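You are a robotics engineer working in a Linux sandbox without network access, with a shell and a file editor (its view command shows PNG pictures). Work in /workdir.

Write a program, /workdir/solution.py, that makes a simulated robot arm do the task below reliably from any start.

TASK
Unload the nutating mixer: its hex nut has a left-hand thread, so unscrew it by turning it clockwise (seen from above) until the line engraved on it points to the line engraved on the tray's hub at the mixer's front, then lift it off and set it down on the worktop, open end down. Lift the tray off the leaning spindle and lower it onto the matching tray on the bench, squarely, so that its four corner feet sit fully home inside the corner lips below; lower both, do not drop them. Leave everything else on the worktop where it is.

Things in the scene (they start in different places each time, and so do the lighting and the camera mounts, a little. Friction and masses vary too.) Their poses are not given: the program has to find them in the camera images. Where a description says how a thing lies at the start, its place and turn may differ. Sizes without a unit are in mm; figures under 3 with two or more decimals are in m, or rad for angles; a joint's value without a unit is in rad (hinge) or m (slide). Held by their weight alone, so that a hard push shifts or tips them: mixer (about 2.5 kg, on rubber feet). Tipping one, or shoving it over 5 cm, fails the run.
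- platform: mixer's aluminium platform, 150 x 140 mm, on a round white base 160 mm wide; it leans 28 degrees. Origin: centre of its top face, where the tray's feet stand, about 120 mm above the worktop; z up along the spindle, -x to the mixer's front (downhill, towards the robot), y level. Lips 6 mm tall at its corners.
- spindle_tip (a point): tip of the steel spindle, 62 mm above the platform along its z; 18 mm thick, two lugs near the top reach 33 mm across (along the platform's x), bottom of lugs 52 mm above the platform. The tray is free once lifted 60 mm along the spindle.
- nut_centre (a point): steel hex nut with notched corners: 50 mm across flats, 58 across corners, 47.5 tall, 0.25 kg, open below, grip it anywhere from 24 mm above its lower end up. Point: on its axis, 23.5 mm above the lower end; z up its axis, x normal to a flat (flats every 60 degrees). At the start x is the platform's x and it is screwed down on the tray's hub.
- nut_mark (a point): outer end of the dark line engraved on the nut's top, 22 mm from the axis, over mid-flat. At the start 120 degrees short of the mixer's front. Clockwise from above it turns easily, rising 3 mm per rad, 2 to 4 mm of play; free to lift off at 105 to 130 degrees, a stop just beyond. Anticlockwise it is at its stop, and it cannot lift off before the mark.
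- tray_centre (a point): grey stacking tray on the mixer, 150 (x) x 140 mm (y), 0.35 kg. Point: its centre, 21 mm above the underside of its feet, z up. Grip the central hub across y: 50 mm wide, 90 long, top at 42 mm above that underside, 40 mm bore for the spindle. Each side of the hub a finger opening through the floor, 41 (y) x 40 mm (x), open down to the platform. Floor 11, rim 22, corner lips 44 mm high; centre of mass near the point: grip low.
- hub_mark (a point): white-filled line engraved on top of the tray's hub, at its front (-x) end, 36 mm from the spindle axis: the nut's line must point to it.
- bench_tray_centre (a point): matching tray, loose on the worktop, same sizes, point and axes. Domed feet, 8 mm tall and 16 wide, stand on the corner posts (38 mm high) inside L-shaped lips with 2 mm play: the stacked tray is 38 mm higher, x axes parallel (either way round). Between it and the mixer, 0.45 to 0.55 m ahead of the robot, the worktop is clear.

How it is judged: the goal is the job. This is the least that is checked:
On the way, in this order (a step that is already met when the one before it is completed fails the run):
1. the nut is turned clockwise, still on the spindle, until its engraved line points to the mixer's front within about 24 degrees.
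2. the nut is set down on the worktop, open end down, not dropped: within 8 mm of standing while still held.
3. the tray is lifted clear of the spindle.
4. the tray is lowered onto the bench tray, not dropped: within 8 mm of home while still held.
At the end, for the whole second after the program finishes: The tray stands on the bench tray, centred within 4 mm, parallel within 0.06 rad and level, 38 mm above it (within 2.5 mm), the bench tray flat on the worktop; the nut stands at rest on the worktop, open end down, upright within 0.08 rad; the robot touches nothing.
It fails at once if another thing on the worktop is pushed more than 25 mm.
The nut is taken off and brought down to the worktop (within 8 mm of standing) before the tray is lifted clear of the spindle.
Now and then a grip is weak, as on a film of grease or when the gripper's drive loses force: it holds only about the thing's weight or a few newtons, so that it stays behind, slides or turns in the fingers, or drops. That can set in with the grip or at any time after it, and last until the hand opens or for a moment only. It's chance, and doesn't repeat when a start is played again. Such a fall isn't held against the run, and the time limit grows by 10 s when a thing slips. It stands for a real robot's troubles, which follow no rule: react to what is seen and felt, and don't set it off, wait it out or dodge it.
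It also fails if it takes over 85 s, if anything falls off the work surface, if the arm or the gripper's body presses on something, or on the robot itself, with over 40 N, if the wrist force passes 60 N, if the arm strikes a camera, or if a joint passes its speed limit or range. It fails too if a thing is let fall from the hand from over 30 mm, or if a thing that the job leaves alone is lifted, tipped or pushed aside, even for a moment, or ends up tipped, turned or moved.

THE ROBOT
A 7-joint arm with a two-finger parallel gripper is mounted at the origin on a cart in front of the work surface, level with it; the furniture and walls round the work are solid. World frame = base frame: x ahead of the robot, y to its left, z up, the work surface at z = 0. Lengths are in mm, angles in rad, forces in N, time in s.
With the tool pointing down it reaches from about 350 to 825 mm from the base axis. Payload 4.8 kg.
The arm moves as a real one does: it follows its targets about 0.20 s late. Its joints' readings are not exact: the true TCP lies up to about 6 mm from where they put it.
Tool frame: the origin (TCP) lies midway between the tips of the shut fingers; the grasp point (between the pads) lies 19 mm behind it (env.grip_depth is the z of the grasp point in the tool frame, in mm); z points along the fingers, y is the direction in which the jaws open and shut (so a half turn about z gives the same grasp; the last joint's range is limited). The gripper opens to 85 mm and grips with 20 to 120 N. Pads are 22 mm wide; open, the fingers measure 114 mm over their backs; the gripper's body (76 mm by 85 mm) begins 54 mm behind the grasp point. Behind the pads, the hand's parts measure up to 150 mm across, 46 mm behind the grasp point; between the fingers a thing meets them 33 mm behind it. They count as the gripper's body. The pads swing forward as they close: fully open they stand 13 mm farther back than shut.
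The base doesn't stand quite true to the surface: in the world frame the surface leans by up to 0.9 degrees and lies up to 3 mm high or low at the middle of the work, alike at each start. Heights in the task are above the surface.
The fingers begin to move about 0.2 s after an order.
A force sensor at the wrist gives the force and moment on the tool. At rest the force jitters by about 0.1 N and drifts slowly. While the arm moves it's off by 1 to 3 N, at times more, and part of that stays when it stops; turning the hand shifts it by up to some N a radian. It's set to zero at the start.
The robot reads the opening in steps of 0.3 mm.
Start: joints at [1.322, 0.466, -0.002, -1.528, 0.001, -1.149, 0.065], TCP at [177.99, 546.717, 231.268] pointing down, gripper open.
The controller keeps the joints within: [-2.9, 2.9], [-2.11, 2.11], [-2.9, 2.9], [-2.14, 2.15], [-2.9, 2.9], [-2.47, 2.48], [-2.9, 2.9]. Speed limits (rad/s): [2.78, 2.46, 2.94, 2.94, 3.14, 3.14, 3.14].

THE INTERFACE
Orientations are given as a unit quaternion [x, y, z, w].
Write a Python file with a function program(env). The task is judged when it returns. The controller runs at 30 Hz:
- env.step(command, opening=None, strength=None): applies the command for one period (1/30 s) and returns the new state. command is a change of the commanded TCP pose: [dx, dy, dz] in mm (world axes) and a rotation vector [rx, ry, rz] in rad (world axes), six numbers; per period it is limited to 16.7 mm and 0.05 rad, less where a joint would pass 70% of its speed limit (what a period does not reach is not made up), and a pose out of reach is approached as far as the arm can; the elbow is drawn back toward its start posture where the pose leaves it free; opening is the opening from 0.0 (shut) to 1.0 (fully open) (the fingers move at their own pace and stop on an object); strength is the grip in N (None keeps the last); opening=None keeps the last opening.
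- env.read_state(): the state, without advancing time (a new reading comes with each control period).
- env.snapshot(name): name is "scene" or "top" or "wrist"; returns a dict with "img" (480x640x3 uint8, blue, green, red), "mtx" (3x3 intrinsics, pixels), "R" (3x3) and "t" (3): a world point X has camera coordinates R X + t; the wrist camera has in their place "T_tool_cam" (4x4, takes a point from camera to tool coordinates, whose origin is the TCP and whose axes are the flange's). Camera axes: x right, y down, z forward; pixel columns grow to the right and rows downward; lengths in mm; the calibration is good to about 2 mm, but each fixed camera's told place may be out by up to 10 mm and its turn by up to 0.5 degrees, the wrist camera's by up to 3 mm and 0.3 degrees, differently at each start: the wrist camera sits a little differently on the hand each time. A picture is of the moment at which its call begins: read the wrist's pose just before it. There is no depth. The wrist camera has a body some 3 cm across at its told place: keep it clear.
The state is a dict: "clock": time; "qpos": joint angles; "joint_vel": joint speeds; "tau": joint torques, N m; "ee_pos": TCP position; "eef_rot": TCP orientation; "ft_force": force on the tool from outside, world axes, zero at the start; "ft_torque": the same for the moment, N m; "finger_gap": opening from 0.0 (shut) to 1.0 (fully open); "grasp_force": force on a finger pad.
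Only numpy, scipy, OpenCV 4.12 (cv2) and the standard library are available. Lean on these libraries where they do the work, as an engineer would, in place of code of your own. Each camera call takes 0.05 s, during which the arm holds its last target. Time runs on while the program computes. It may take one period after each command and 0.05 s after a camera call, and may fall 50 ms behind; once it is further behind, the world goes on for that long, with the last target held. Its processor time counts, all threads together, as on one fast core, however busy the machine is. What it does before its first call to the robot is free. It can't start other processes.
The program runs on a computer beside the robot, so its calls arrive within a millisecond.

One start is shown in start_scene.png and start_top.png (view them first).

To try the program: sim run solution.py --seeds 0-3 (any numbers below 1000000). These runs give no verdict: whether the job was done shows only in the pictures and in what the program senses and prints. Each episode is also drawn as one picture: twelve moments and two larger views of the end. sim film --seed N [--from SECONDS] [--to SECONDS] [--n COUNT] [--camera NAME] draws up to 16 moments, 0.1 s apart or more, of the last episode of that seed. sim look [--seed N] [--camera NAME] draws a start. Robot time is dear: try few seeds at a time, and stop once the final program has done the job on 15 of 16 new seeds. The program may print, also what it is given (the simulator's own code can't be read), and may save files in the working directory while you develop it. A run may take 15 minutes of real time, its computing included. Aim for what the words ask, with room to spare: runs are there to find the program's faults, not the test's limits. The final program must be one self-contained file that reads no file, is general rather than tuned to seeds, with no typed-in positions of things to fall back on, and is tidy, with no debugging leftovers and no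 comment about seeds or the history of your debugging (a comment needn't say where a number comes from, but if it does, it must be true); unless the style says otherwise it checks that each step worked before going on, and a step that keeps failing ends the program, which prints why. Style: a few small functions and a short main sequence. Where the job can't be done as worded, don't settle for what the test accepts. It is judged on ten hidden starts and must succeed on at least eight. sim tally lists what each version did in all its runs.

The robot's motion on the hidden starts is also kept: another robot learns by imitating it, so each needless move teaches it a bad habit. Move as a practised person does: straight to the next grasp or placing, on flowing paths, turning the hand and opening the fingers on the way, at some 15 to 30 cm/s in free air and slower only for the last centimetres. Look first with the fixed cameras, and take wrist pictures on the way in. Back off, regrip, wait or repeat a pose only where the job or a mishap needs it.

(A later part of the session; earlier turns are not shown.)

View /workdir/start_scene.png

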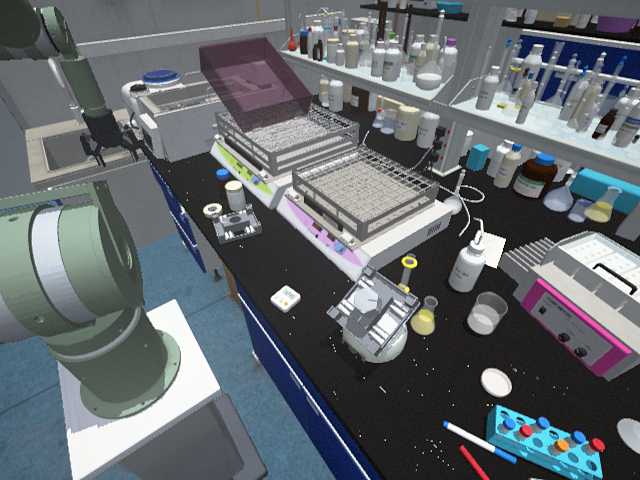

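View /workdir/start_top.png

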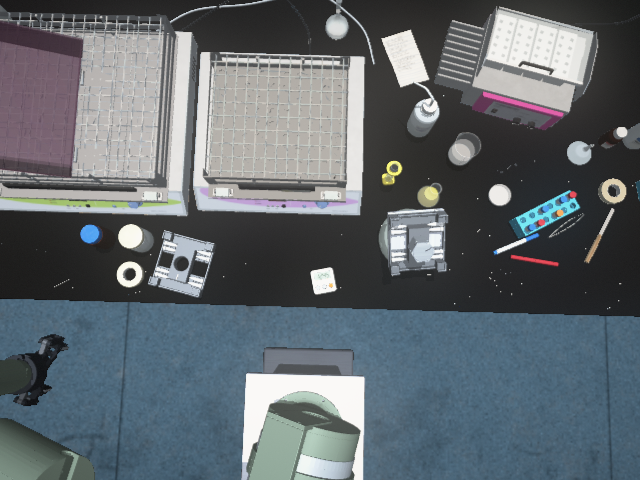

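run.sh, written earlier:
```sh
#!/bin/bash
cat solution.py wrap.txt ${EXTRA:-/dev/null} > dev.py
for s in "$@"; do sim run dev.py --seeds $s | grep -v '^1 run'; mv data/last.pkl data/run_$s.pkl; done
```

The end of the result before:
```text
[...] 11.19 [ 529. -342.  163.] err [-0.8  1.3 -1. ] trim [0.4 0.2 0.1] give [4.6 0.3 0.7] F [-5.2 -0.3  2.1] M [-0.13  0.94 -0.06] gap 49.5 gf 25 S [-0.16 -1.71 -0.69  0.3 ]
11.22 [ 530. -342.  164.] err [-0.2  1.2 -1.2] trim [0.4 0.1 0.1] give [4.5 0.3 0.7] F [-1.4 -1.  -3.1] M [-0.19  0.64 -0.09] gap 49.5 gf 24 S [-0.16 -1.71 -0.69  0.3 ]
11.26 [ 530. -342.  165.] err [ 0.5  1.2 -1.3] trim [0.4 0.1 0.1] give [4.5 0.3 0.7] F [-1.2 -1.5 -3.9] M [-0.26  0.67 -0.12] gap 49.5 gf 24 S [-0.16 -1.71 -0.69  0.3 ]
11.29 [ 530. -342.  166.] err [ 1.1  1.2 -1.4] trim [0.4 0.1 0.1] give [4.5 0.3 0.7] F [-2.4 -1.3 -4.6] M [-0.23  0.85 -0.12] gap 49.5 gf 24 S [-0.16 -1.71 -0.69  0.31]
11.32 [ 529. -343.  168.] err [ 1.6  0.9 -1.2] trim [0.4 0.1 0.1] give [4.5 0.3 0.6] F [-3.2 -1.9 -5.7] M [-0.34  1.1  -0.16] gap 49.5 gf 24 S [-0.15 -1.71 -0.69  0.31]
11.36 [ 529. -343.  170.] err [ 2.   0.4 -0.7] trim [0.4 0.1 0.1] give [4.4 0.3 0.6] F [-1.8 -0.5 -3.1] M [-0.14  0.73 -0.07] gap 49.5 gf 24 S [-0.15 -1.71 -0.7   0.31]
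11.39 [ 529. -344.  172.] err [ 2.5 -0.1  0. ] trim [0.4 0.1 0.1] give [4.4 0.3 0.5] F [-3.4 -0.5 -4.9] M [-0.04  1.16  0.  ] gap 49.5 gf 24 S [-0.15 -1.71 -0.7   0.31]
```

```bash
cd /workdir && cat head.py
```

```bash
cd /workdir && cat tail.py; cat run.sh wrap.txt stage.py an.py pk.py
```

```text
"""Unload the nutating mixer: unscrew its nut, stand it on the worktop, stack its tray on the bench tray.

Things are found by fitting edge models, first to the top camera's picture and then to wrist pictures
taken on the move. Poses are 4x4 matrices in mm. A thing's origin is the middle of its underside,
with z up and y across the faces it is gripped by.
"""
import itertools
from collections import deque, namedtuple

import cv2
import numpy as np
from numpy.linalg import inv, norm
from scipy.spatial.transform import Rotation

LEAN = np.radians(28)
PLATFORM_HEIGHT = 120.0
HUB_TOP = 42.0
STACK_RISE = 38.0
NUT_HEIGHT = 47.5
GRIP_WIDTH = 50.0           # of both the nut and the tray's hub
THREAD_RISE = 3.0           # mm per rad
UNSCREW = np.radians(119)
CLEAR_STRIP_X = 510.0       # the worktop is clear from 450 to 550 mm ahead, between mixer and bench tray
FULL_OPENING = 85.0
OPEN = 70.0                 # opening with which the fingers pass the nut and fit the tray's finger openings
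GRIP_FORCE = 20.0           # light, so that a thing slides in the fingers before a contact force grows large
HOVER = 85.0
DT = 1 / 30
LAG = 6                     # control periods by which the arm trails its targets
FAST, NEAR, SLOW, CREEP = 260.0, 130.0, 50.0, 2.5       # mm/s
ATTEMPTS = 4


class Mishap(Exception):
    """A step did not work out, and has to be taken up again from what the cameras show."""


# ---------------------------------------------------------------- poses

def pose(xyz=(0, 0, 0), rotvec=(0, 0, 0)):
    T = np.eye(4)
    T[:3, :3] = cv2.Rodrigues(np.array(rotvec, float))[0]
    T[:3, 3] = xyz
    return T


def up(height):
    return pose((0, 0, height))


def spin(angle):
    return pose(rotvec=(0, 0, angle))


def pitch(angle):
    return pose(rotvec=(0, angle, 0))


def apply(T, points):
    return points @ T[:3, :3].T + T[:3, 3]


def difference(A, B):
    """Shift and rotation vector that take pose A to pose B, in world axes."""
    return np.r_[B[:3, 3] - A[:3, 3], Rotation.from_matrix(B[:3, :3] @ A[:3, :3].T).as_rotvec()]


def moved(T, delta):
    """Pose T shifted, and turned about its own origin, in world axes; one pose for each row of `delta`."""
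    out = np.tile(T, delta.shape[:-1] + (1, 1))
    out[..., :3, 3] += delta[..., :3]
    out[..., :3, :3] = Rotation.from_rotvec(delta[..., 3:]).as_matrix() @ T[:3, :3]
    return out


def heading(T):
    return np.arctan2(T[1, 0], T[0, 0])


def bearing(T):
    return np.arctan2(T[1, 3], T[0, 3])


def wrap(angle, period=2 * np.pi):
    return (angle + period / 2) % period - period / 2


def facing(T, yaw, period):
    """The same pose of a thing that repeats every `period` about z, with its x axis nearest to a heading."""
    return T @ spin(period * round((yaw - heading(T)) / period))


def lean_between(A, B):
    return norm(np.cross(A[:3, 2], B[:3, 2]))


def limited(vector, most):
    return vector * min(1, most / max(norm(vector), 1e-9))


# ---------------------------------------------------------------- shape models

# Samples of a thing's edges, their directions, and the convex solids (8 planes each) it is made of.
Model = namedtuple("Model", "points tangents solids")


def prism(angles, distances, z0, z1):
    sides = [(np.cos(a), np.sin(a), 0, -d) for a, d in zip(angles, distances)]
    return np.array((sides * 2)[:6] + [(0, 0, 1, -z1), (0, 0, -1, z0)])


def blocks(boxes):
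    return np.array([prism(np.arange(4) * np.pi / 2, (hi[0], hi[1], -lo[0], -lo[1]), lo[2], hi[2])
                     for lo, hi in boxes])


def mirrored(boxes):
    flips = [(sx, sy, 1) for sx in (1, -1) for sy in (1, -1)]
    return np.unique([np.sort(np.multiply(b, f), axis=0) for b in boxes for f in flips], axis=0).astype(float)


def line(a, b, spacing=4.0):
    a, b = np.array(a, float), np.array(b, float)
    n = max(1, round(norm(b - a) / spacing))
    return np.c_[a + np.outer((np.arange(n) + 0.5) / n, b - a), np.tile((b - a) / norm(b - a), (n, 1))]


def circle(radius, z, n=36):
    a = np.arange(n) * 2 * np.pi / n
    return np.c_[radius * np.cos(a), radius * np.sin(a), np.full(n, z), -np.sin(a), np.cos(a), np.zeros(n)]


def outer_edges(boxes):
    """Samples of the convex edges of a union of axis-aligned boxes."""
    edges = []
    for box, axis, corner in itertools.product(boxes, range(3), itertools.product((0, 1), repeat=2)):
        across = [k for k in range(3) if k != axis]
        ends = box.copy()
        ends[:, across] = box[corner, across]
        samples, filled = line(*ends), 0
        for nudge in itertools.product((-0.1, 0.1), repeat=2):
            probe = samples[:, None, :3].copy()
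            probe[..., across] += nudge
            filled += ((probe > boxes[:, 0]) & (probe < boxes[:, 1])).all(2).any(1)
        edges.append(samples[filled == 1])
    edges = np.vstack(edges)
    return edges[np.unique(np.round(edges[:, :3] / 2.5), axis=0, return_index=True)[1]]


def tray_model():
    body = mirrored([
        [(-45, -25, 8), (45, 25, HUB_TOP)],
        [(20, -70, 8), (75, 70, 11)],                                       # floor
        [(71, -70, 8), (75, 70, 22)], [(-75, 66, 8), (75, 70, 22)],         # rim
        [(52.5, 47.5, 8), (75, 70, 38)],                                    # posts
        [(71, 47.5, 38), (75, 70, 44)], [(52.5, 66, 38), (75, 70, 44)],     # lips
    ])
    tubes = mirrored([[(24, 27, 11), (50, 65, 23)]])
    edges = np.vstack([outer_edges(body), circle(20, HUB_TOP)])
    return Model(edges[:, :3], edges[:, 3:], blocks(np.vstack([body, tubes])))


def nut_model():
    corners = circle(GRIP_WIDTH / np.sqrt(3), 0, 6)[:, :3]
    rise = (0, 0, NUT_HEIGHT - 1.5)
    edges = [circle(24, NUT_HEIGHT, 30)]
    for a, b in zip(corners, np.roll(corners, 1, axis=0)):
        edges += [line(a, b, 3), line(a + rise, b + rise, 3), line(a, a + rise)]
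    edges = np.vstack(edges)
    flats = np.radians(np.arange(30, 360, 60))
    return Model(edges[:, :3], edges[:, 3:], prism(flats, [GRIP_WIDTH / 2] * 6, 0, rise[2])[None])


def pads_model():
    """The edges of the wide open finger pads that the wrist camera sees, in the tool frame."""
    ends = np.array([[(11, 44, -16), (11, 44, -46)], [(11, 49, -26), (11, 49, -46)], [(11, 43, -17), (11, 49, -17)],
                     [(8, 42.5, -13.3), (-8, 42.5, -13.3)], [(-11, 42.5, -17), (-11, 42.5, -35)]])
    edges = np.vstack([line(*(pair * (1, side, 1)), 1.5) for pair in ends for side in (1, -1)])
    return Model(edges[:, :3], edges[:, 3:], NOTHING)


def hand_solids(gap):
    tip = -13 * (gap / FULL_OPENING) ** 2.5
    return blocks(mirrored([[(-12, gap / 2, -50), (12, gap / 2 + 10, tip)],
                            [(-18, gap / 2 + 3, -95), (18, 70, tip - 35)],
                            [(-18, -45, -95), (18, 45, -68)]]))


def placed(model, T):
    return Model(apply(T, model.points), model.tangents @ T[:3, :3].T, model.solids @ inv(T))
```

```text
NOTHING = np.empty((0, 8, 4))
TRAY, NUT, PADS = tray_model(), nut_model(), pads_model()
NUT_SEAT = up(HUB_TOP) @ spin(np.pi / 6)        # the screwed-down nut in the tray's frame
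NUT_MARK = -np.pi / 2                           # direction of the engraved line in the nut's frame
LOADED_TRAY = Model(*map(np.vstack, zip(TRAY, placed(NUT, NUT_SEAT))))
NUDGES = np.array(list(itertools.product(range(-5, 6), range(-5, 6), range(-3, 4), range(-1, 2))))
SLIPS = np.array([pose((x, 0, 28 - z), (0, angle, 0)) @ up(-28)      # ways to slide and swing between the pads
                  for x in range(-10, 11, 2) for z in range(-4, 31, 2) for angle in np.arange(-0.6, 0.61, 0.04)])


# ---------------------------------------------------------------- vision

class View:
    """A picture, its camera's pose, and the solids (in the world frame) known to block the view."""

    def __init__(self, shot, camera, screens=NOTHING):
        self.grey = np.sqrt(cv2.cvtColor(shot["img"], cv2.COLOR_BGR2GRAY).astype(np.float32))
        self.mtx, self.camera, self.screens = shot["mtx"], camera, screens
        self.eye, self.P = camera[:3, 3], self.mtx @ inv(camera)[:3]
        gx, gy = (cv2.Sobel(self.grey, cv2.CV_32F, dx, 1 - dx, scale=1 / 8) for dx in (1, 0))
        energy = gx * gx + gy * gy + 0.1
        # Edge direction as a doubled-angle vector, nearly 1 long on clear edges.
        self.grain = cv2.GaussianBlur(cv2.merge([(gx * gx - gy * gy) / energy, 2 * gx * gy / energy]), None, 0.7)

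    def project(self, points):
        h = points @ self.P[:, :3].T + self.P[:, 3]
        return h[..., :2] / np.maximum(h[..., 2:], 1)

    def sample(self, pixels):
        return cv2.remap(self.grey, pixels.astype(np.float32), None, cv2.INTER_LINEAR,
                         borderMode=cv2.BORDER_REPLICATE)

    def at_height(self, pixel, z):
        ray = self.camera[:3, :3] @ inv(self.mtx) @ np.r_[pixel, 1]
        return self.eye + ray * (z - self.eye[2]) / ray[2]

    def edges(self, model, T):
        """The model's edge samples that can be seen when it is at pose T: (points, tangents)."""
        pixels = self.project(apply(T, model.points))
        rays = apply(inv(T), self.eye) - model.points
        keep = ((pixels > 4) & (pixels < np.array(self.grey.shape[::-1]) - 5)).all(1)
        keep &= norm(np.cross(rays, model.tangents), axis=1) > 0.4 * norm(rays, axis=1)
        points, tangents = model.points[keep], model.tangents[keep]
        planes = np.vstack([model.solids, self.screens @ T]).transpose(1, 0, 2).astype(np.float32)
        slope = planes[..., :3] @ rays[keep].T.astype(np.float32) + 1e-6
        crossing = (planes[..., :3] @ points.T.astype(np.float32) + (planes[..., 3:] + 0.05)) / -slope
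        enter = (crossing * (slope < 0)).max(0)
        leave = np.where(slope > 0, crossing, 1).min(0)
        seen = (enter >= leave).all(0)
        return points[seen], tangents[seen]

    def normals(self, points, tangents, T):
        """Pixels of edge samples, and the edges' unit normals there."""
        pixels = self.project(apply(T, points))
        along = self.project(apply(T, points + tangents)) - pixels
        return pixels, along[:, ::-1] * (1, -1) / norm(along, axis=1, keepdims=True)


# A pose, the share of the model's visible edge samples that was found there, and their number.
Match = namedtuple("Match", "pose share found", defaults=(0.0, 0.0))
FEWEST_SAMPLES = 25


def merit(match):
    return match.share * match.found


def best(matches):
    return max(matches, key=merit)


def doubled(normals):
    return np.c_[normals[:, 0] ** 2 - normals[:, 1] ** 2, 2 * normals[:, 0] * normals[:, 1]].astype(np.float32)


def slide(view, model, T, reach):
    """Slide a model up to `reach` mm in a level plane, to where its edges match best."""
    points, tangents = view.edges(model, T)
    if len(points) < FEWEST_SAMPLES:
        return Match(T)
    pixels, normals = view.normals(points, tangents, T)
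    centre = apply(T, points.mean(0))
    radius = int(reach * view.mtx[0, 0] / norm(centre - view.eye)) + 1
    pixels = np.rint(pixels).astype(int)
    lo, hi = pixels.min(0), pixels.max(0) + 1
    template = np.zeros((*(hi - lo)[::-1], 2), np.float32)
    np.add.at(template, tuple((pixels - lo).T[::-1]), doubled(normals))
    padded = cv2.copyMakeBorder(view.grain, *[radius] * 4, cv2.BORDER_CONSTANT)
    area = padded[lo[1]:hi[1] + 2 * radius, lo[0]:hi[0] + 2 * radius]
    _, score, _, peak = cv2.minMaxLoc(cv2.matchTemplate(area, template, cv2.TM_CCORR))
    shift = view.at_height(view.project(centre) + peak - radius, centre[2]) - centre
    return Match(pose(shift) @ T, score / len(points), score)


def score_poses(view, points, tangents, T, poses, blur=0):
    """How well the edges seen at pose T would lie on the picture's edges at each of many poses near it."""
    grain = cv2.GaussianBlur(view.grain, None, blur) if blur else view.grain
    step = 1 + len(points) // 250
    points, tangents = points[::step], tangents[::step]
    h = (view.P @ poses).astype(np.float32).transpose(1, 0, 2) @ np.c_[points, np.ones(len(points))].T.astype(np.float32)
    found = cv2.remap(grain, h[0] / h[2], h[1] / h[2], cv2.INTER_NEAREST)
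    return found.reshape(len(poses), -1) @ doubled(view.normals(points, tangents, T)[1]).ravel() / len(points)


def edge_offsets(view, points, tangents, T):
    """For each edge sample: pixels to the likeliest brightness step across it, a weight, and d(pixels)/d(pose)."""
    pixels, normals = view.normals(points, tangents, T)
    steps = np.arange(-4, 4.1, 0.5)
    profile = view.sample(pixels[:, None] + steps[:, None] * normals[:, None])
    slope = np.abs(profile[:, 4:] - profile[:, :-4])
    left, mid, right, steps = slope[:, :-2], slope[:, 1:-1], slope[:, 2:], steps[3:-3]
    appeal = ((mid >= left) & (mid > right)) * mid / (mid + 1) * np.exp(-(steps / 3) ** 2)
    peak = np.arange(len(mid)), appeal.argmax(1)
    left, mid, right = left[peak], mid[peak], right[peak]
    offsets = steps[peak[1]] + 0.25 * (right - left) / np.maximum(2 * mid - left - right, 1e-3)
    weights = (appeal[peak] > 0) * mid ** 2 / (mid ** 2 + 0.5) / (1 + offsets ** 2)
    world = apply(T, points)
    J = normals @ view.P[:2, :3] - np.outer((normals * pixels).sum(1), view.P[2, :3])
    return offsets, weights, np.c_[J, np.cross(world - T[:3, 3], J)] / (world @ view.P[2, :3] + view.P[2, 3])[:, None]


def fit(views, model, prior, sigma, reach=0):
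    """Fit a model to the edges in some pictures, first sliding it up to `reach` mm in the last of them.

    `sigma` is the doubt in the prior pose, along and about its own axes.
    """
    T = slide(views[-1], model, prior, reach).pose if reach else prior
    seen = [(view, *view.edges(model, T)) for view in views]
    seen = [entry for entry in seen if len(entry[1]) >= FEWEST_SAMPLES]
    if not seen:
        return Match(prior)
    axes = np.kron(np.eye(2), prior[:3, :3])
    stiffness = axes / np.square(sigma) @ axes.T

    # A small grid search first, so that the two sides of a thin wall are not mistaken for each other.
    view, points, _ = seen[-1]
    sight, steps = apply(T, points.mean(0)) - view.eye, np.zeros((4, 6))
    steps[:2, :3] = view.camera[:3, :2].T * 1.2 * norm(sight) / view.mtx[0, 0]
    steps[2, :3], steps[3, 3:] = 0.01 * sight, 0.012 * T[:3, np.argmax(sigma[3:])]
    deltas = NUDGES @ steps
    poses, strain = moved(T, deltas), deltas - difference(T, prior)
    scores = np.mean([score_poses(*entry, T, poses) for entry in seen], axis=0)
    T = poses[np.argmax(scores - 0.002 * (strain @ stiffness * strain).sum(1))]

    for _ in range(5):
        offsets, weights, J = map(np.concatenate, zip(*(edge_offsets(*entry, T) for entry in seen)))
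        weighted = J.T * weights / 2
        T = moved(T, np.linalg.solve(stiffness + weighted @ J, stiffness @ difference(T, prior) + weighted @ offsets))
    return Match(T, weights.mean(), weights.sum())


def search(view, model, guesses, reach, sigma):
    """Slide a model about from each guess, and fit it at the most promising places; best match first."""
    matches = []
    for rough in sorted((slide(view, model, T, reach) for T in guesses), key=merit)[-4:]:
        close = best(slide(view, model, rough.pose @ spin(turn), 12) for turn in (-0.06, -0.03, 0, 0.03, 0.06))
        matches.append(fit([view], model, fit([view], model, close.pose, sigma).pose, sigma))
    return sorted(matches, key=merit, reverse=True)


def marked(view, nut):
    """The nut's pose with its sides told apart by the engraved line, or None if no line shows."""
    strip = np.array([(r, side, NUT_HEIGHT) for side in np.arange(-4.5, 4.6, 0.5) for r in range(7, 21)])
    poses, contrasts = [nut @ spin(k * np.pi / 3) for k in range(6)], []
    for T in poses:
        across = view.sample(view.project(apply(T @ spin(NUT_MARK), strip)).reshape(19, -1, 2))
        contrasts.append(np.percentile(np.minimum(across[:-10], across[10:]) - across[5:-5], 30, axis=1).max())
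    return poses[np.argmax(contrasts)] if max(contrasts) > 0.9 else None


class Thing:
    """A model with the latest estimate of its pose and, while it is gripped, of its pose in the hand."""

    def __init__(self, name, model, T):
        self.name, self.model, self.pose, self.held = name, model, T, None
        self.look_afresh()

    def look_afresh(self):
        self.views, self.sighted = [], 0

    def sight(self, view, reach=28, model=None):
        """Add a wrist picture, and correct the pose to what all those taken on this approach show."""
        model, sigma = model or self.model, (10, 10, 6, 0.015, 0.015, 0.04)
        self.views = self.views[-3:] + [view]
        spans = ((reach,), (0, reach), (0,))[min(self.sighted, 2)]
        match = best(fit(self.views, model, self.pose, sigma, span) for span in spans)
        if match.share > 0.33 and match.found > 0.08 * len(model.points):
            self.pose, self.sighted = match.pose, self.sighted + 1

    def sight_in_hand(self, view, tcp):
        """Measure how the thing sits between the pads now."""
        sigma, T = (3, 1.5, 3, 0.005, 0.03, 0.01), tcp @ self.held
        match = fit([view], self.model, T, sigma)
        if match.share < 0.55:
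            poses = T @ SLIPS
            scores = score_poses(view, *view.edges(self.model, T), T, poses, blur=2.5)
            other = fit([view], self.model, poses[np.argmax(scores)], sigma)
            match = other if other.share > match.share + 0.06 else match
        if match.share > 0.35:
            self.held = inv(tcp) @ match.pose
        self.pose = tcp @ self.held


# ---------------------------------------------------------------- the arm

class Arm:
    """Moves `aim` along straight legs; the hand follows a smoothed copy of it, so legs flow together."""

    TAPS = np.hanning(13)[1:-1] / 6

    def __init__(self, env):
        self.env, self.state = env, env.read_state()
        self.aim = self.sent = self.tcp
        self.trail = deque([self.aim] * len(self.TAPS), len(self.TAPS))
        self.wanted = deque([self.aim] * (LAG + 1), LAG + 1)
        self.trim = np.zeros(6)         # makes up for lasting tracking error
        self.give = np.zeros(3)         # how far the hand has yielded to contact
        self.soft = None                # 1 for each world axis along which it yields
        self.zero = np.zeros(3)
        self.opening, self.load, self.looked = FULL_OPENING, None, 0.0
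        shot = env.snapshot("wrist")    # the pads show how the camera really sits on the hand
        pads = fit([View(shot, shot["T_tool_cam"])], PADS, np.eye(4), (3, 3, 3, 0.003, 0.003, 0.003), reach=7)
        self.mount = (inv(pads.pose) if pads.share > 0.6 else np.eye(4)) @ shot["T_tool_cam"]

    @property
    def tcp(self):
        return pose(self.state["ee_pos"], Rotation.from_quat(self.state["eef_rot"]).as_rotvec())

    @property
    def gap(self):
        return self.state["finger_gap"] * FULL_OPENING

    @property
    def force(self):
        return self.state["ft_force"] - self.zero

    def tare(self):
        self.zero = self.state["ft_force"]

    def view(self):
        """Take a wrist picture, and measure in it whatever the hand holds."""
        self.state = self.env.read_state()
        tcp, self.looked = self.tcp, self.state["clock"]
        view = View(self.env.snapshot("wrist"), tcp @ self.mount, hand_solids(self.gap) @ inv(tcp))
        if self.load:
            self.load.sight_in_hand(view, tcp)
            view.screens = np.vstack([view.screens, self.load.model.solids @ inv(self.load.pose)])
        return view

    def tick(self):
        self.trail.append(self.aim)
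        wanted = np.tensordot(self.TAPS, self.trail, 1)
        wanted[:3, :3] = Rotation.from_matrix(wanted[:3, :3]).as_matrix()
        if self.soft is None:
            self.give *= 0.97
        else:
            push = self.force * self.soft
            self.give += np.clip(0.5 * (push - limited(push, 2.0)), -4, (4, 4, 7)) * DT
        wanted[:3, 3] += self.give
        self.wanted.append(wanted)
        step = difference(self.sent, moved(wanted, self.trim))
        step = np.r_[limited(step[:3], 12), limited(step[3:], 0.042)]
        self.state = self.env.step(step, self.opening / FULL_OPENING, GRIP_FORCE)
        self.sent = moved(self.sent, step)

        # Friction makes moving joints stray for a while, so on the move only large errors are trimmed.
        error = difference(self.tcp, self.wanted[0])
        passing = np.r_[limited(error[:3], 7), limited(error[3:], 0.04)]
        calm = 1 / (1 + (norm(self.state["joint_vel"]) / 0.07) ** 2)
        error -= (1 - calm) * passing
        error[2] *= self.soft is None       # near contact, height is left to the sense of touch
        self.trim += 1.5 * DT * np.r_[limited(error[:3], 10), limited(error[3:], 0.03)]
        if self.load and self.gap < GRIP_WIDTH - 10:
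            raise Mishap(f"the {self.load.name} slipped out of the fingers")

    def go(self, goal, speed, rate=1.0, look=None, until=None, arc=False):
        """Take the aim to a pose (or to what a function returns), calling `look` now and then.

        With `arc` the path curves round the robot's base. Returns whether `until` cut the move short.
        """
        while True:
            if until and until():
                return True
            if look and self.state["clock"] > self.looked + 0.45:
                look()
            target = goal() if callable(goal) else goal
            delta = difference(self.aim, target)
            if arc:
                r0, r1 = norm(self.aim[:2, 3]), norm(target[:2, 3])
                sweep = wrap(bearing(target) - bearing(self.aim))
                delta[:2] = spin(bearing(self.aim))[:2, :2] @ (r1 - r0, r0 * sweep)
            periods = max(norm(delta[:3]) / speed, norm(delta[3:]) / rate) / DT
            self.aim = target if periods <= 1 else moved(self.aim, delta / periods)
            self.tick()
            if periods <= 1:
                return False
< truncated lines 297-424 >
...t_go(arm, thing, max(0, HOVER - (inv(thing.pose) @ arm.aim)[2, 3]))
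    arm.wait(0.6)
    if find(arm.view()):
        return
    x, y, z = thing.pose[:3, 3]
    arm.go(pose((max(x - 20, 430), y, max(z + 110, 230))) @ hand_on(0), FAST)
    arm.wait(0.6)
    if not find(arm.view()):
        raise Mishap(f"the {thing.name} is not to be seen standing anywhere near where it was lost")


def persist(arm, thing, step, find):
    """Do a step of the job, taking it up again after a mishap."""
    for attempts_left in reversed(range(ATTEMPTS)):
        try:
            return step()
        except Mishap as mishap:
            print(f"{arm.state['clock']:.1f} s: {mishap}")
            if attempts_left:
                recover(arm, thing, find)
    raise Mishap(f"the {thing.name} could not be unloaded in {ATTEMPTS} attempts")


# ---------------------------------------------------------------- the job

def survey(env):
    """Poses of the tray on the mixer and of the bench tray, from the top camera."""
    shot = env.snapshot("top")
    top = View(shot, inv(np.r_[np.c_[shot["R"], shot["t"]], [(0, 0, 0, 1)]]))
    sigma, stand = (10, 10, 0.1, 0.001, 0.001, 0.1), up(PLATFORM_HEIGHT) @ pitch(-LEAN)
    guesses = [pose((530, y, 0)) @ spin(yaw) for y in (-230, 230) for yaw in np.radians(np.arange(-36, 37, 6))]
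    mixer = search(top, placed(LOADED_TRAY, stand), guesses, 210, sigma)[0]
    bench = search(top, TRAY, [T for T in guesses if T[1, 3] * mixer.pose[1, 3] < 0], 210, sigma)[0]
    if min(mixer.share, bench.share) < 0.4:
        raise Mishap("the top camera does not show both the mixer and the bench tray")
    return mixer.pose @ stand, bench.pose


class Job:
    def __init__(self, env):
        self.platform, bench = survey(env)
        self.arm = Arm(env)
        self.tray, self.bench = Thing("tray", TRAY, self.platform), Thing("bench tray", TRAY, bench)
        self.turned, self.proud = 0.0, 0.0      # how far the nut is unscrewed, and sits above its thread
        self.nut = Thing("nut", NUT, self.seat(0))
        self.side = np.sign(bench[1, 3] - self.platform[1, 3])

    def seat(self, turned):
        return self.platform @ NUT_SEAT @ up(THREAD_RISE * turned + self.proud) @ spin(-turned)

    def on_spindle(self, T):
        x, y, z = (inv(self.platform) @ T)[:3, 3]
        return np.hypot(x, y) < 15 and -10 < z < 70

    def on_worktop(self, x, y, yaw):
        """A pose on the worktop, whose plane is known from the mixer standing on it."""
        ground = self.platform @ pitch(LEAN) @ up(-PLATFORM_HEIGHT)
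        local = apply(inv(ground), np.array((x, y, ground[2, 3])))
        return ground @ pose((*local[:2], 0)) @ spin(yaw - heading(ground))

    def beside_mixer(self, height):
        """Level with a point above the platform, but clear of its side that faces the bench tray."""
        return self.platform @ pose((30, 155 * self.side, height)) @ pitch(0.7 * LEAN)

    def sight_mixer(self, flats):
        self.tray.sight(self.arm.view(), model=LOADED_TRAY)
        if not self.bench.sighted:     # the top camera is out by about as much at the bench tray
            self.bench.pose = pose((self.tray.pose - self.platform)[:3, 3]) @ self.bench.pose
        self.platform = self.tray.pose
        self.nut.pose, self.nut.sighted = self.seat(self.turned) @ flats, self.tray.sighted

    def unscrew(self):
        arm, nut, bench = self.arm, self.nut, self.bench
        # Of the three pairs of flats, take the one that has the hand facing away from the robot in mid-turn.
        outward = bearing(self.platform) - heading(self.platform)
        flats = spin(np.pi / 3 * round((outward + (UNSCREW + self.turned) / 2 - np.pi / 6) / (np.pi / 3)))
        grasp = hand_for([self.seat(angle) @ flats for angle in (self.turned, UNSCREW)])
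        nut.pose, arm.opening = self.seat(self.turned) @ flats, OPEN
        self.tray.look_afresh()
        if bearing(arm.tcp) > bearing(bench.pose) > bearing(nut.pose):     # the way leads over the bench tray
            arm.go(nut.pose @ up(HOVER) @ grasp, FAST, arc=True, until=lambda: bearing(arm.tcp) < bearing(bench.pose))
            bench.sight(arm.view())
        pick(arm, nut, grasp, lambda: self.sight_mixer(flats))

        # Riding a little high in the thread's play keeps the nut from being pressed on the hub.
        for angle in np.linspace(self.turned, UNSCREW, 13)[1:]:
            arm.go(self.seat(angle) @ flats @ up(0.7) @ grasp, SLOW, rate=0.85)
        arm.wait(0.25)
        seen = marked(arm.view(), nut.pose)
        nut.pose = self.seat(UNSCREW) @ flats
        if arm.gap > GRIP_WIDTH + 3 or seen is not None and abs(heading(inv(self.seat(UNSCREW)) @ seen)) > 0.3:
            raise Mishap("the nut did not turn to the mark")
        lift(arm, nut, [((0, 0, 25), 40)], 42)

    def unload_nut(self):
        arm, nut = self.arm, self.nut
        via = None
        if self.on_spindle(nut.pose):
            self.unscrew()
            via = self.beside_mixer(80)
        else:
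            nut.pose = facing(nut.pose, bearing(nut.pose), np.pi / 3)
            pick(arm, nut, hand_for([nut.pose]), lambda: nut.sight(arm.view(), reach=10))
            lift(arm, nut, [((0, 0, 25), 40)], 45)
        spot = self.on_worktop(CLEAR_STRIP_X, self.platform[1, 3] + 205 * self.side, heading(self.platform))
        carry(arm, nut, via, spot @ up(50))
        arm.go(lambda: spot @ up(20) @ inv(nut.held), 80, look=arm.view)
        arm.view()
        height = lower(arm, nut, spot, doubt=5)
        let_go(arm, nut, 55)
        standing = fit([arm.view()], NUT, spot @ up(height), (3, 3, 3, 0.03, 0.03, 0.05), reach=5)
        print("nut", round(height, 1), round(standing.share, 2), difference(spot, standing.pose).round(2))
        if standing.share < 0.3 or lean_between(spot, standing.pose) > 0.15:
            raise Mishap("the nut is not standing where it was put")

    def stack(self, via):
        """Bring the gripped tray over the bench tray and seat it; returns whether it went fully home."""
        arm, tray, bench = self.arm, self.tray, self.bench

        def above_home(x, z):
            return bench.pose @ pose((x, 0, STACK_RISE + z))

        def look():
            bench.sight(arm.view(), reach=16)

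        # Coming in from the robot's side lets the camera see the bench tray past the one in the hand.
        carry(arm, tray, via, above_home(-40, 60))
        bench.look_afresh()
        arm.go(lambda: above_home(-18, 28) @ inv(tray.held), 80, look=look)
        arm.go(lambda: above_home(0, 13) @ inv(tray.held), SLOW, look=look)
        look()
        if not bench.sighted:
            print("the bench tray is hidden from the wrist camera: going by the earlier pictures")
        height = lower(arm, tray, above_home(0, 0), doubt=3.5)
        print("tray", round(height, 1), difference(above_home(0, 0), tray.pose).round(2))
        return height < 1.4

    def unload_tray(self):
        arm, tray, bench = self.arm, self.tray, self.bench
        on_mixer = self.on_spindle(tray.pose)
        grasp = hand_for([tray.pose @ up(height) for height in (0, 75)])
        if on_mixer and arm.aim[2, 3] < tray.pose[2, 3]:
            arm.go(self.beside_mixer(HOVER) @ grasp, FAST)
        pick(arm, tray, grasp, lambda: tray.sight(arm.view()))
        # Freed of the nut the tray rests against its downhill lips: centre its bore before it meets the lugs.
        lift(arm, tray, [((2, 0, 3), 20), ((2, 0, 18), 35), ((2, 0, 42), 80)], 78)
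        if not self.stack(self.beside_mixer(75) if on_mixer else None):
            print("the tray landed on the lips")
            arm.go(up(20) @ arm.aim, SLOW)
            self.stack(None)
        let_go(arm, tray, 70)
        arm.wait(1.0, lambda: arm.within(5))
        home = bench.pose @ up(STACK_RISE)
        end = fit([arm.view()], TRAY, home, (5, 5, 5, 0.03, 0.03, 0.03), reach=10)
        x, y, z = (inv(home) @ end.pose)[:3, 3]
        print("end", round(end.share, 2), difference(home, end.pose).round(3))
        if end.share < 0.33 or np.hypot(x, y) > 6 or abs(z) > 1.8 or lean_between(home, end.pose) > 0.025:
            raise Mishap("the tray does not sit home on the bench tray")

    def find_nut(self, view):
        nut, sigma = self.nut, (5, 5, 3, 0.02, 0.02, 0.1)
        turns = np.radians(np.arange(0, 60, 10))
        self.proud = 0.0
        for match in search(view, NUT, [self.seat(a) @ up(h) for a in turns for h in (0, 8, 16)], 10, sigma):
            seen = marked(view, match.pose)
            if match.share > 0.35 and seen is not None and self.on_spindle(seen):
                self.turned = np.clip(wrap(-heading(inv(self.seat(0)) @ seen) - 1) + 1, 0, UNSCREW + 0.2)
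                height = (inv(self.seat(self.turned)) @ seen)[2, 3]
                nut.pose, self.proud = seen, height if height > 5 else 0.0
                return True
        x, y = nut.pose[:2, 3]
        guesses = [self.on_worktop(x + dx, y + dy, a) for dx in (-70, 0, 70) for dy in (-70, 0, 70, 140 * self.side)
                   for a in turns]
        for match in search(view, NUT, guesses, 50, sigma):
            if match.share > 0.45 and marked(view, match.pose) is not None:
                nut.pose = match.pose
                return True
        return False

    def find_tray(self, view):
        tray, (x, y) = self.tray, self.tray.pose[:2, 3]
        leans = [pose(rotvec=r) for r in ((0, 0, 0), (0.2, 0, 0), (-0.2, 0, 0), (0, 0.2, 0), (0, -0.2, 0))]
        guesses = [self.on_worktop(x, y, heading(tray.pose) + turn) @ up(height) @ lean
                   for turn in (-0.24, -0.12, 0, 0.12, 0.24) for height in (0, 22, 44) for lean in leans]
        for match in search(view, TRAY, guesses + [self.platform], 90, (10, 10, 10, 0.1, 0.1, 0.1)):
            if match.share > 0.45 and match.found > 150 and norm((match.pose - self.bench.pose)[:3, 3]) > 25:
                tray.pose = match.pose
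                return True
        return False


def program(env):
    try:
        job = Job(env)
        persist(job.arm, job.nut, job.unload_nut, job.find_nut)
        persist(job.arm, job.tray, job.unload_tray, job.find_tray)
    except Mishap as mishap:
        print(f"stopped: {mishap}")
    else:
        print("the nut stands on the worktop and the tray is stacked")
#!/bin/bash
cat head.py tail.py > solution.py; cat solution.py wrap.txt ${EXTRA:-/dev/null} > dev.py
for s in "$@"; do sim run dev.py --seeds $s | grep -v '^1 run'; mv data/last.pkl data/run_$s.pkl; done

# ---- dev wrapper
import pickle as _pk, time as _tm
_program=program; _fit=fit; _L=dict(steps=[],shots=[],fits=[])
class _Env:
    def __init__(s,e): s.e=e; s.grip_depth=e.grip_depth
    def read_state(s): return s.e.read_state()
    def step(s,c,o=None,st=None):
        r=s.e.step(c,o,st); a=_L.get('arm'); _L['steps'].append((r,np.array(c),o,a.wanted[0],a.trim.copy(),a.give.copy(),a.zero.copy(),a.soft is not None)); return r
    def snapshot(s,n):
        st=s.e.read_state(); r=s.e.snapshot(n); _L['shots'].append((n,st,r)); return r
def fit(view,model,prior,sigma,*a,**k):
    m=_fit(view,model,prior,sigma,*a,**k)
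    name=[n for n in ('TRAY','NUT','PADS','LOADED_TRAY') if globals()[n] is model]
    _L['fits'].append((len(_L['shots'])-1,name[0] if name else '?',view[-1].camera,view[-1].screens,prior,tuple(m),sigma)); return m
_ai=Arm.__init__
def _init(s,e): _L['arm']=s; _ai(s,e)
Arm.__init__=_init
def program(env):
    try: _program(_Env(env))
    finally:
        _L.pop('arm',None); _pk.dump(_L,open('/workdir/data/last.pkl','wb'))
import sys
open('extra.txt','w').write('''
_EV=%s   # (thing, condition, ticks loose or 0 = until the hand opens)
_st=dict(left=0,on=False);_s0=_Env.step
def _step(s,c,o=None,st=None):
    a=_L['arm']
    if _EV and not _st['on'] and a.load and a.load.name==_EV[0][0]:
        if _st.get('load') is not a.load: _st.update(load=a.load,p0=a.tcp[:3,3],t0=a.state['clock'])
        p=a.tcp[:3,3];d=p-_st['p0'];t=a.state['clock']-_st['t0']
        if eval(_EV[0][1]): e=_EV.pop(0);_st.update(on=True,left=e[2] or 9999,load=None);print('STAGED',e,round(a.state['clock'],2))
    if _st['on']:
        _st['left']-=1
        if _st['left']<0 or o>.7: _st['on']=False;_st['fake']=8 if o<.7 else 0
        else: o=52/85
    r=dict(_s0(s,c,o,st))
    if _st['on'] or _st.get('fake',0)>0: r['finger_gap']=min(r['finger_gap'],49.5/85);_st['fake']=_st.get('fake',0)-1
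    return r
_Env.step=_step
'''%sys.argv[1])
import sys,pickle
from solution import *
import solution as S
np.set_printoptions(suppress=True,linewidth=220)
def show(T): return np.r_[T[:3,3],np.degrees(Rotation.from_matrix(T[:3,:3]).as_euler('ZYX'))].round(1)
def tcp(s): return pose(s['ee_pos'],Rotation.from_quat(s['eef_rot']).as_rotvec())
def grid(ims,n):
    ims=list(ims)
    while len(ims)%n: ims.append(ims[0]*0)
    return np.vstack([np.hstack(ims[i:i+n]) for i in range(0,len(ims),n)])
def load(s): return pickle.load(open(f'data/run_{s}.pkl','rb'))
if __name__=='__main__':
    L=load(sys.argv[1]);mode=sys.argv[2];t0,t1=(float(sys.argv[3]),float(sys.argv[4])) if len(sys.argv)>3 else (0,999)
    if 'f' in mode:
        ims={}
        for i,n,cam,scr,prior,m,sg in L['fits']:
            T,q,c=m
            nm,st,sh=L['shots'][i]
            if not t0<=st['clock']<=t1 or n=='?': continue
            print(i,round(st['clock'],2),n,round(q,2),round(c),show(T),'d',(difference(prior,T)*[1,1,1,57,57,57]).round(1))
            im=ims.setdefault(i,sh['img'].copy());v=View(sh,cam,scr);p,_=v.edges(getattr(S,n),T)
            for x in v.project(apply(T,p)): cv2.circle(im,tuple(np.rint(x).astype(int)),1,(0,0,255) if len(p)>230 else (0,255,0),-1)
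            cv2.putText(im,f"{i} t={st['clock']:.1f}",(5,20),0,.7,(0,255,255),2)
        k=[im for i,im in ims.items() if L['shots'][i][0]=='wrist' and i>2] or list(ims.values())
        im=grid(k,4);cv2.imwrite('a.png',cv2.resize(im,None,fx=.75,fy=.75,interpolation=cv2.INTER_AREA))
    if 's' in mode:
        for s,c,o,w,trim,give,zero,soft in L['steps'][::int(sys.argv[5]) if len(sys.argv)>5 else 5]:
            if t0<=s['clock']<=t1: print(f"{s['clock']:.2f}",s['ee_pos'].round(0),'err',(s['ee_pos']-w[:3,3]).round(1),'trim',trim[:3].round(1),'give',give.round(1),'F',(s['ft_force']-zero).round(1),'M',s['ft_torque'].round(2),f"gap {s['finger_gap']*85:.1f} gf {s['grasp_force']:.0f}",'S' if soft else '', s['qpos'][[2,3,5,6]].round(2))
from an import *
for s in sys.argv[1:]:
    st=load(s)['steps'];F=np.array([norm(x[0]['ft_force']) for x in st]);t=np.array([x[0]['clock'] for x in st])
    print(s,[(round(float(t[i]),1),st[i][0]['ft_force'].round().astype(int).tolist()) for i in range(len(F)) if F[i]>14 and F[i]==F[max(0,i-12):i+12].max()],'q4',min(x[0]['qpos'][3] for x in st).round(2),'q7',max(abs(x[0]['qpos'][6]) for x in st).round(2))
    gf=np.array([x[0]['grasp_force'] for x in st]);g=np.array([x[0]['finger_gap']*85 for x in st]);k=abs(g-49.5)<1.5;print('   gf',np.percentile(gf[k],[0,3,50,100]).round(),'gap',np.unique(g[k].round(1)))
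```

```bash
cd /workdir && sed -n 290,430p tail.py; sim tally
```

```text
                sweep = wrap(bearing(target) - bearing(self.aim))
                delta[:2] = spin(bearing(self.aim))[:2, :2] @ (r1 - r0, r0 * sweep)
            periods = max(norm(delta[:3]) / speed, norm(delta[3:]) / rate) / DT
            self.aim = target if periods <= 1 else moved(self.aim, delta / periods)
            self.tick()
            if periods <= 1:
                return False

    def wait(self, seconds, until=lambda: False):
        for _ in range(round(seconds / DT)):
            if until():
                return True
            self.tick()
        return False

    def within(self, distance):
        return norm(self.state["ee_pos"] - self.aim[:3, 3] - self.give) < distance

    def halt(self):
        """Stay where the hand is now."""
        self.aim, self.give = self.wanted[0], np.zeros(3)
        self.trail.extend([self.aim] * len(self.trail))


# ---------------------------------------------------------------- handling

def hand_on(tilt):
    """The tool's pose on a nut or tray, pads about 30 mm above its underside, leaning towards its +x."""
    return up(28) @ pitch(tilt) @ up(-20) @ pose(rotvec=(np.pi, 0, 0))


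def hand_for(poses):
    """The least leaning grasp that keeps the wrist from folding in too near the shoulder at these poses."""
    for tilt in np.radians(np.arange(0, 25, 2)):
        wrists = [apply(T @ hand_on(tilt), np.array((0, 0, -365))) for T in poses]
        if norm(np.subtract(wrists, (0, 0, 347)), axis=1).min() > 425:
            break
    return hand_on(tilt)


def pick(arm, thing, grasp, look):
    """Come down on a thing, correcting its pose on the way in, and grip it."""
    arm.opening = OPEN
    thing.look_afresh()
    arm.go(thing.pose @ up(HOVER) @ grasp, FAST, arc=True)
    arm.go(lambda: thing.pose @ up(45) @ grasp, NEAR, look=look)
    look()
    if not thing.sighted:
        arm.wait(0.6)
        look()
    if not thing.sighted:
        raise Mishap(f"the wrist camera does not see the {thing.name}")
    arm.tare()
    for height, speed in ((15, NEAR), (0, SLOW)):
        if arm.go(thing.pose @ up(height) @ grasp, speed, until=lambda: norm(arm.force) > 12):
            raise Mishap(f"the fingers touched something on their way to the {thing.name}")
    if not arm.wait(2.5, lambda: arm.within(2.5)):
        raise Mishap(f"the arm does not reach the {thing.name}")
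    arm.tare()
    arm.soft = np.ones(3)
    for arm.opening in np.arange(GRIP_WIDTH + 7, GRIP_WIDTH - 2, -1.5):     # meet it gently
        arm.tick()
    arm.opening = 0
    arm.wait(0.8, lambda: arm.state["grasp_force"] > 0.5 * GRIP_FORCE and arm.gap < GRIP_WIDTH + 2)
    if abs(arm.gap - GRIP_WIDTH) > 4:
        raise Mishap(f"the fingers closed to {arm.gap:.0f} mm on the {thing.name}")
    arm.load, thing.held = thing, inv(arm.tcp) @ thing.pose
    thing.held[1, 3] = 0


def lift(arm, thing, legs, rise):
    """Ease the gripped thing up along (offset, speed) legs, see that it comes along, and lift it to `rise`.

    If it snags or slips it is put back.
    """
    start, hand, before = thing.pose, arm.aim, thing.held
    axis, pull = start[:3, 2], deque([0], 3)

    def snagged():
        pull.append(-arm.force @ axis)
        return min(pull) > 14

    trouble = "snagged"
    if not any(arm.go(pose(start[:3, :3] @ offset) @ hand, speed, until=snagged) for offset, speed in legs):
        arm.view()
        slip = difference(before, thing.held)
        trouble = "slipped as it was lifted" if norm(slip[:3]) > 4 or norm(slip[3:]) > 0.1 else None
    if trouble:
        arm.halt()
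        arm.go(start @ up(2) @ inv(thing.held), 20, until=lambda: arm.force @ axis > 4)
        arm.wait(0.4, lambda: arm.force @ axis > 4)
        raise Mishap(f"the {thing.name} {trouble}")
    arm.go(pose(axis * (rise - legs[-1][0][2])) @ arm.aim, NEAR)
    arm.soft = None


def carry(arm, thing, via, goal):
    """Take the gripped thing to a pose, by way of another's place if one is given, turning it as it goes."""
    here = arm.aim @ thing.held
    if via is not None:
        way = moved(here, 0.55 * difference(here, goal))
        way[:3, 3] = via[:3, 3]
        arm.go(way @ inv(thing.held), FAST, rate=1.1)
    arm.go(goal @ inv(thing.held), FAST, rate=1.1)


def lower(arm, thing, home, doubt):
    """Lower the gripped thing until it touches; returns how far above the pose `home` that was.

    The arm is stiff and answers late, so it creeps over the last `doubt` mm.
    """
    arm.tare()
    arm.soft = np.array((1, 1, 0))
    legs = ((doubt + 7, 35), (doubt, 12), (-8, CREEP))
    if not any(arm.go(home @ up(height) @ inv(thing.held), speed, until=lambda: arm.force[2] > 5)
               for height, speed in legs):
        raise Mishap(f"the {thing.name} met nothing where it should stand")
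    arm.halt()
    arm.soft, thing.pose = None, arm.tcp @ thing.held
    return (inv(home) @ thing.pose)[2, 3]


def let_go(arm, thing, rise):
    """Open the fingers and draw them back along the thing's axis."""
    arm.opening, arm.load, arm.soft = OPEN, None, None
    arm.wait(0.8, lambda: arm.gap > GRIP_WIDTH + 2)
    arm.go(pose(thing.pose[:3, 2] * rise) @ arm.aim, NEAR)


def recover(arm, thing, find):
    """After a mishap, open the hand and find the thing again: from close by, or else from overhead."""
    arm.halt()
    if arm.load:
        thing.pose = arm.tcp @ thing.held
    let_go(arm, thing, max(0, HOVER - (inv(thing.pose) @ arm.aim)[2, 3]))
    arm.wait(0.6)
    if find(arm.view()):
        return
    x, y, z = thing.pose[:3, 3]
    arm.go(pose((max(x - 20, 430), y, max(z + 110, 230))) @ hand_on(0), FAST)
    arm.wait(0.6)
version 1, grab.py: 2 runs, on seeds 0-1; peak wrist force 0 N, highest fall 0 mm, largest shift of a thing to be left alone 0 mm
version 2, grab.py: 16 runs, on seeds 0-15; peak wrist force 0 N, highest fall 0 mm, largest shift of a thing to be left alone 0 mm
version 3, survey.py: 1 runs, on seeds 1; peak wrist force 1 N, highest fall 0 mm, largest shift of a thing to be left alone 0 mm
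version 4, dev.py: 1 runs, on seeds 1; peak wrist force 68 N, highest fall 0 mm, largest shift of a thing to be left alone 0 mm
version 5, dev.py: 1 runs, on seeds 1; peak wrist force 25 N, highest fall 0 mm, largest shift of a thing to be left alone 0 mm
version 6, dev.py: 1 runs, on seeds 5; peak wrist force 30 N, highest fall 0 mm, largest shift of a thing to be left alone 0 mm
version 7, dev.py: 6 runs, on seeds 0,6-7,9,11,14; peak wrist force 48 N, highest fall 0 mm, largest shift of a thing to be left alone 0 mm
version 8, dev.py: 9 runs, on seeds 0,6,9,100-105; peak wrist force 38 N, highest fall 0 mm, largest shift of a thing to be left alone 0 mm
version 9, dev.py: 1 runs, on seeds 2; peak wrist force 23 N, highest fall 822 mm, largest shift of a thing to be left alone 0 mm
version 10, dev.py: 1 runs, on seeds 3; peak wrist force 51 N, highest fall 114 mm, largest shift of a thing to be left alone 0 mm
The program as it stands hasn't run.
```

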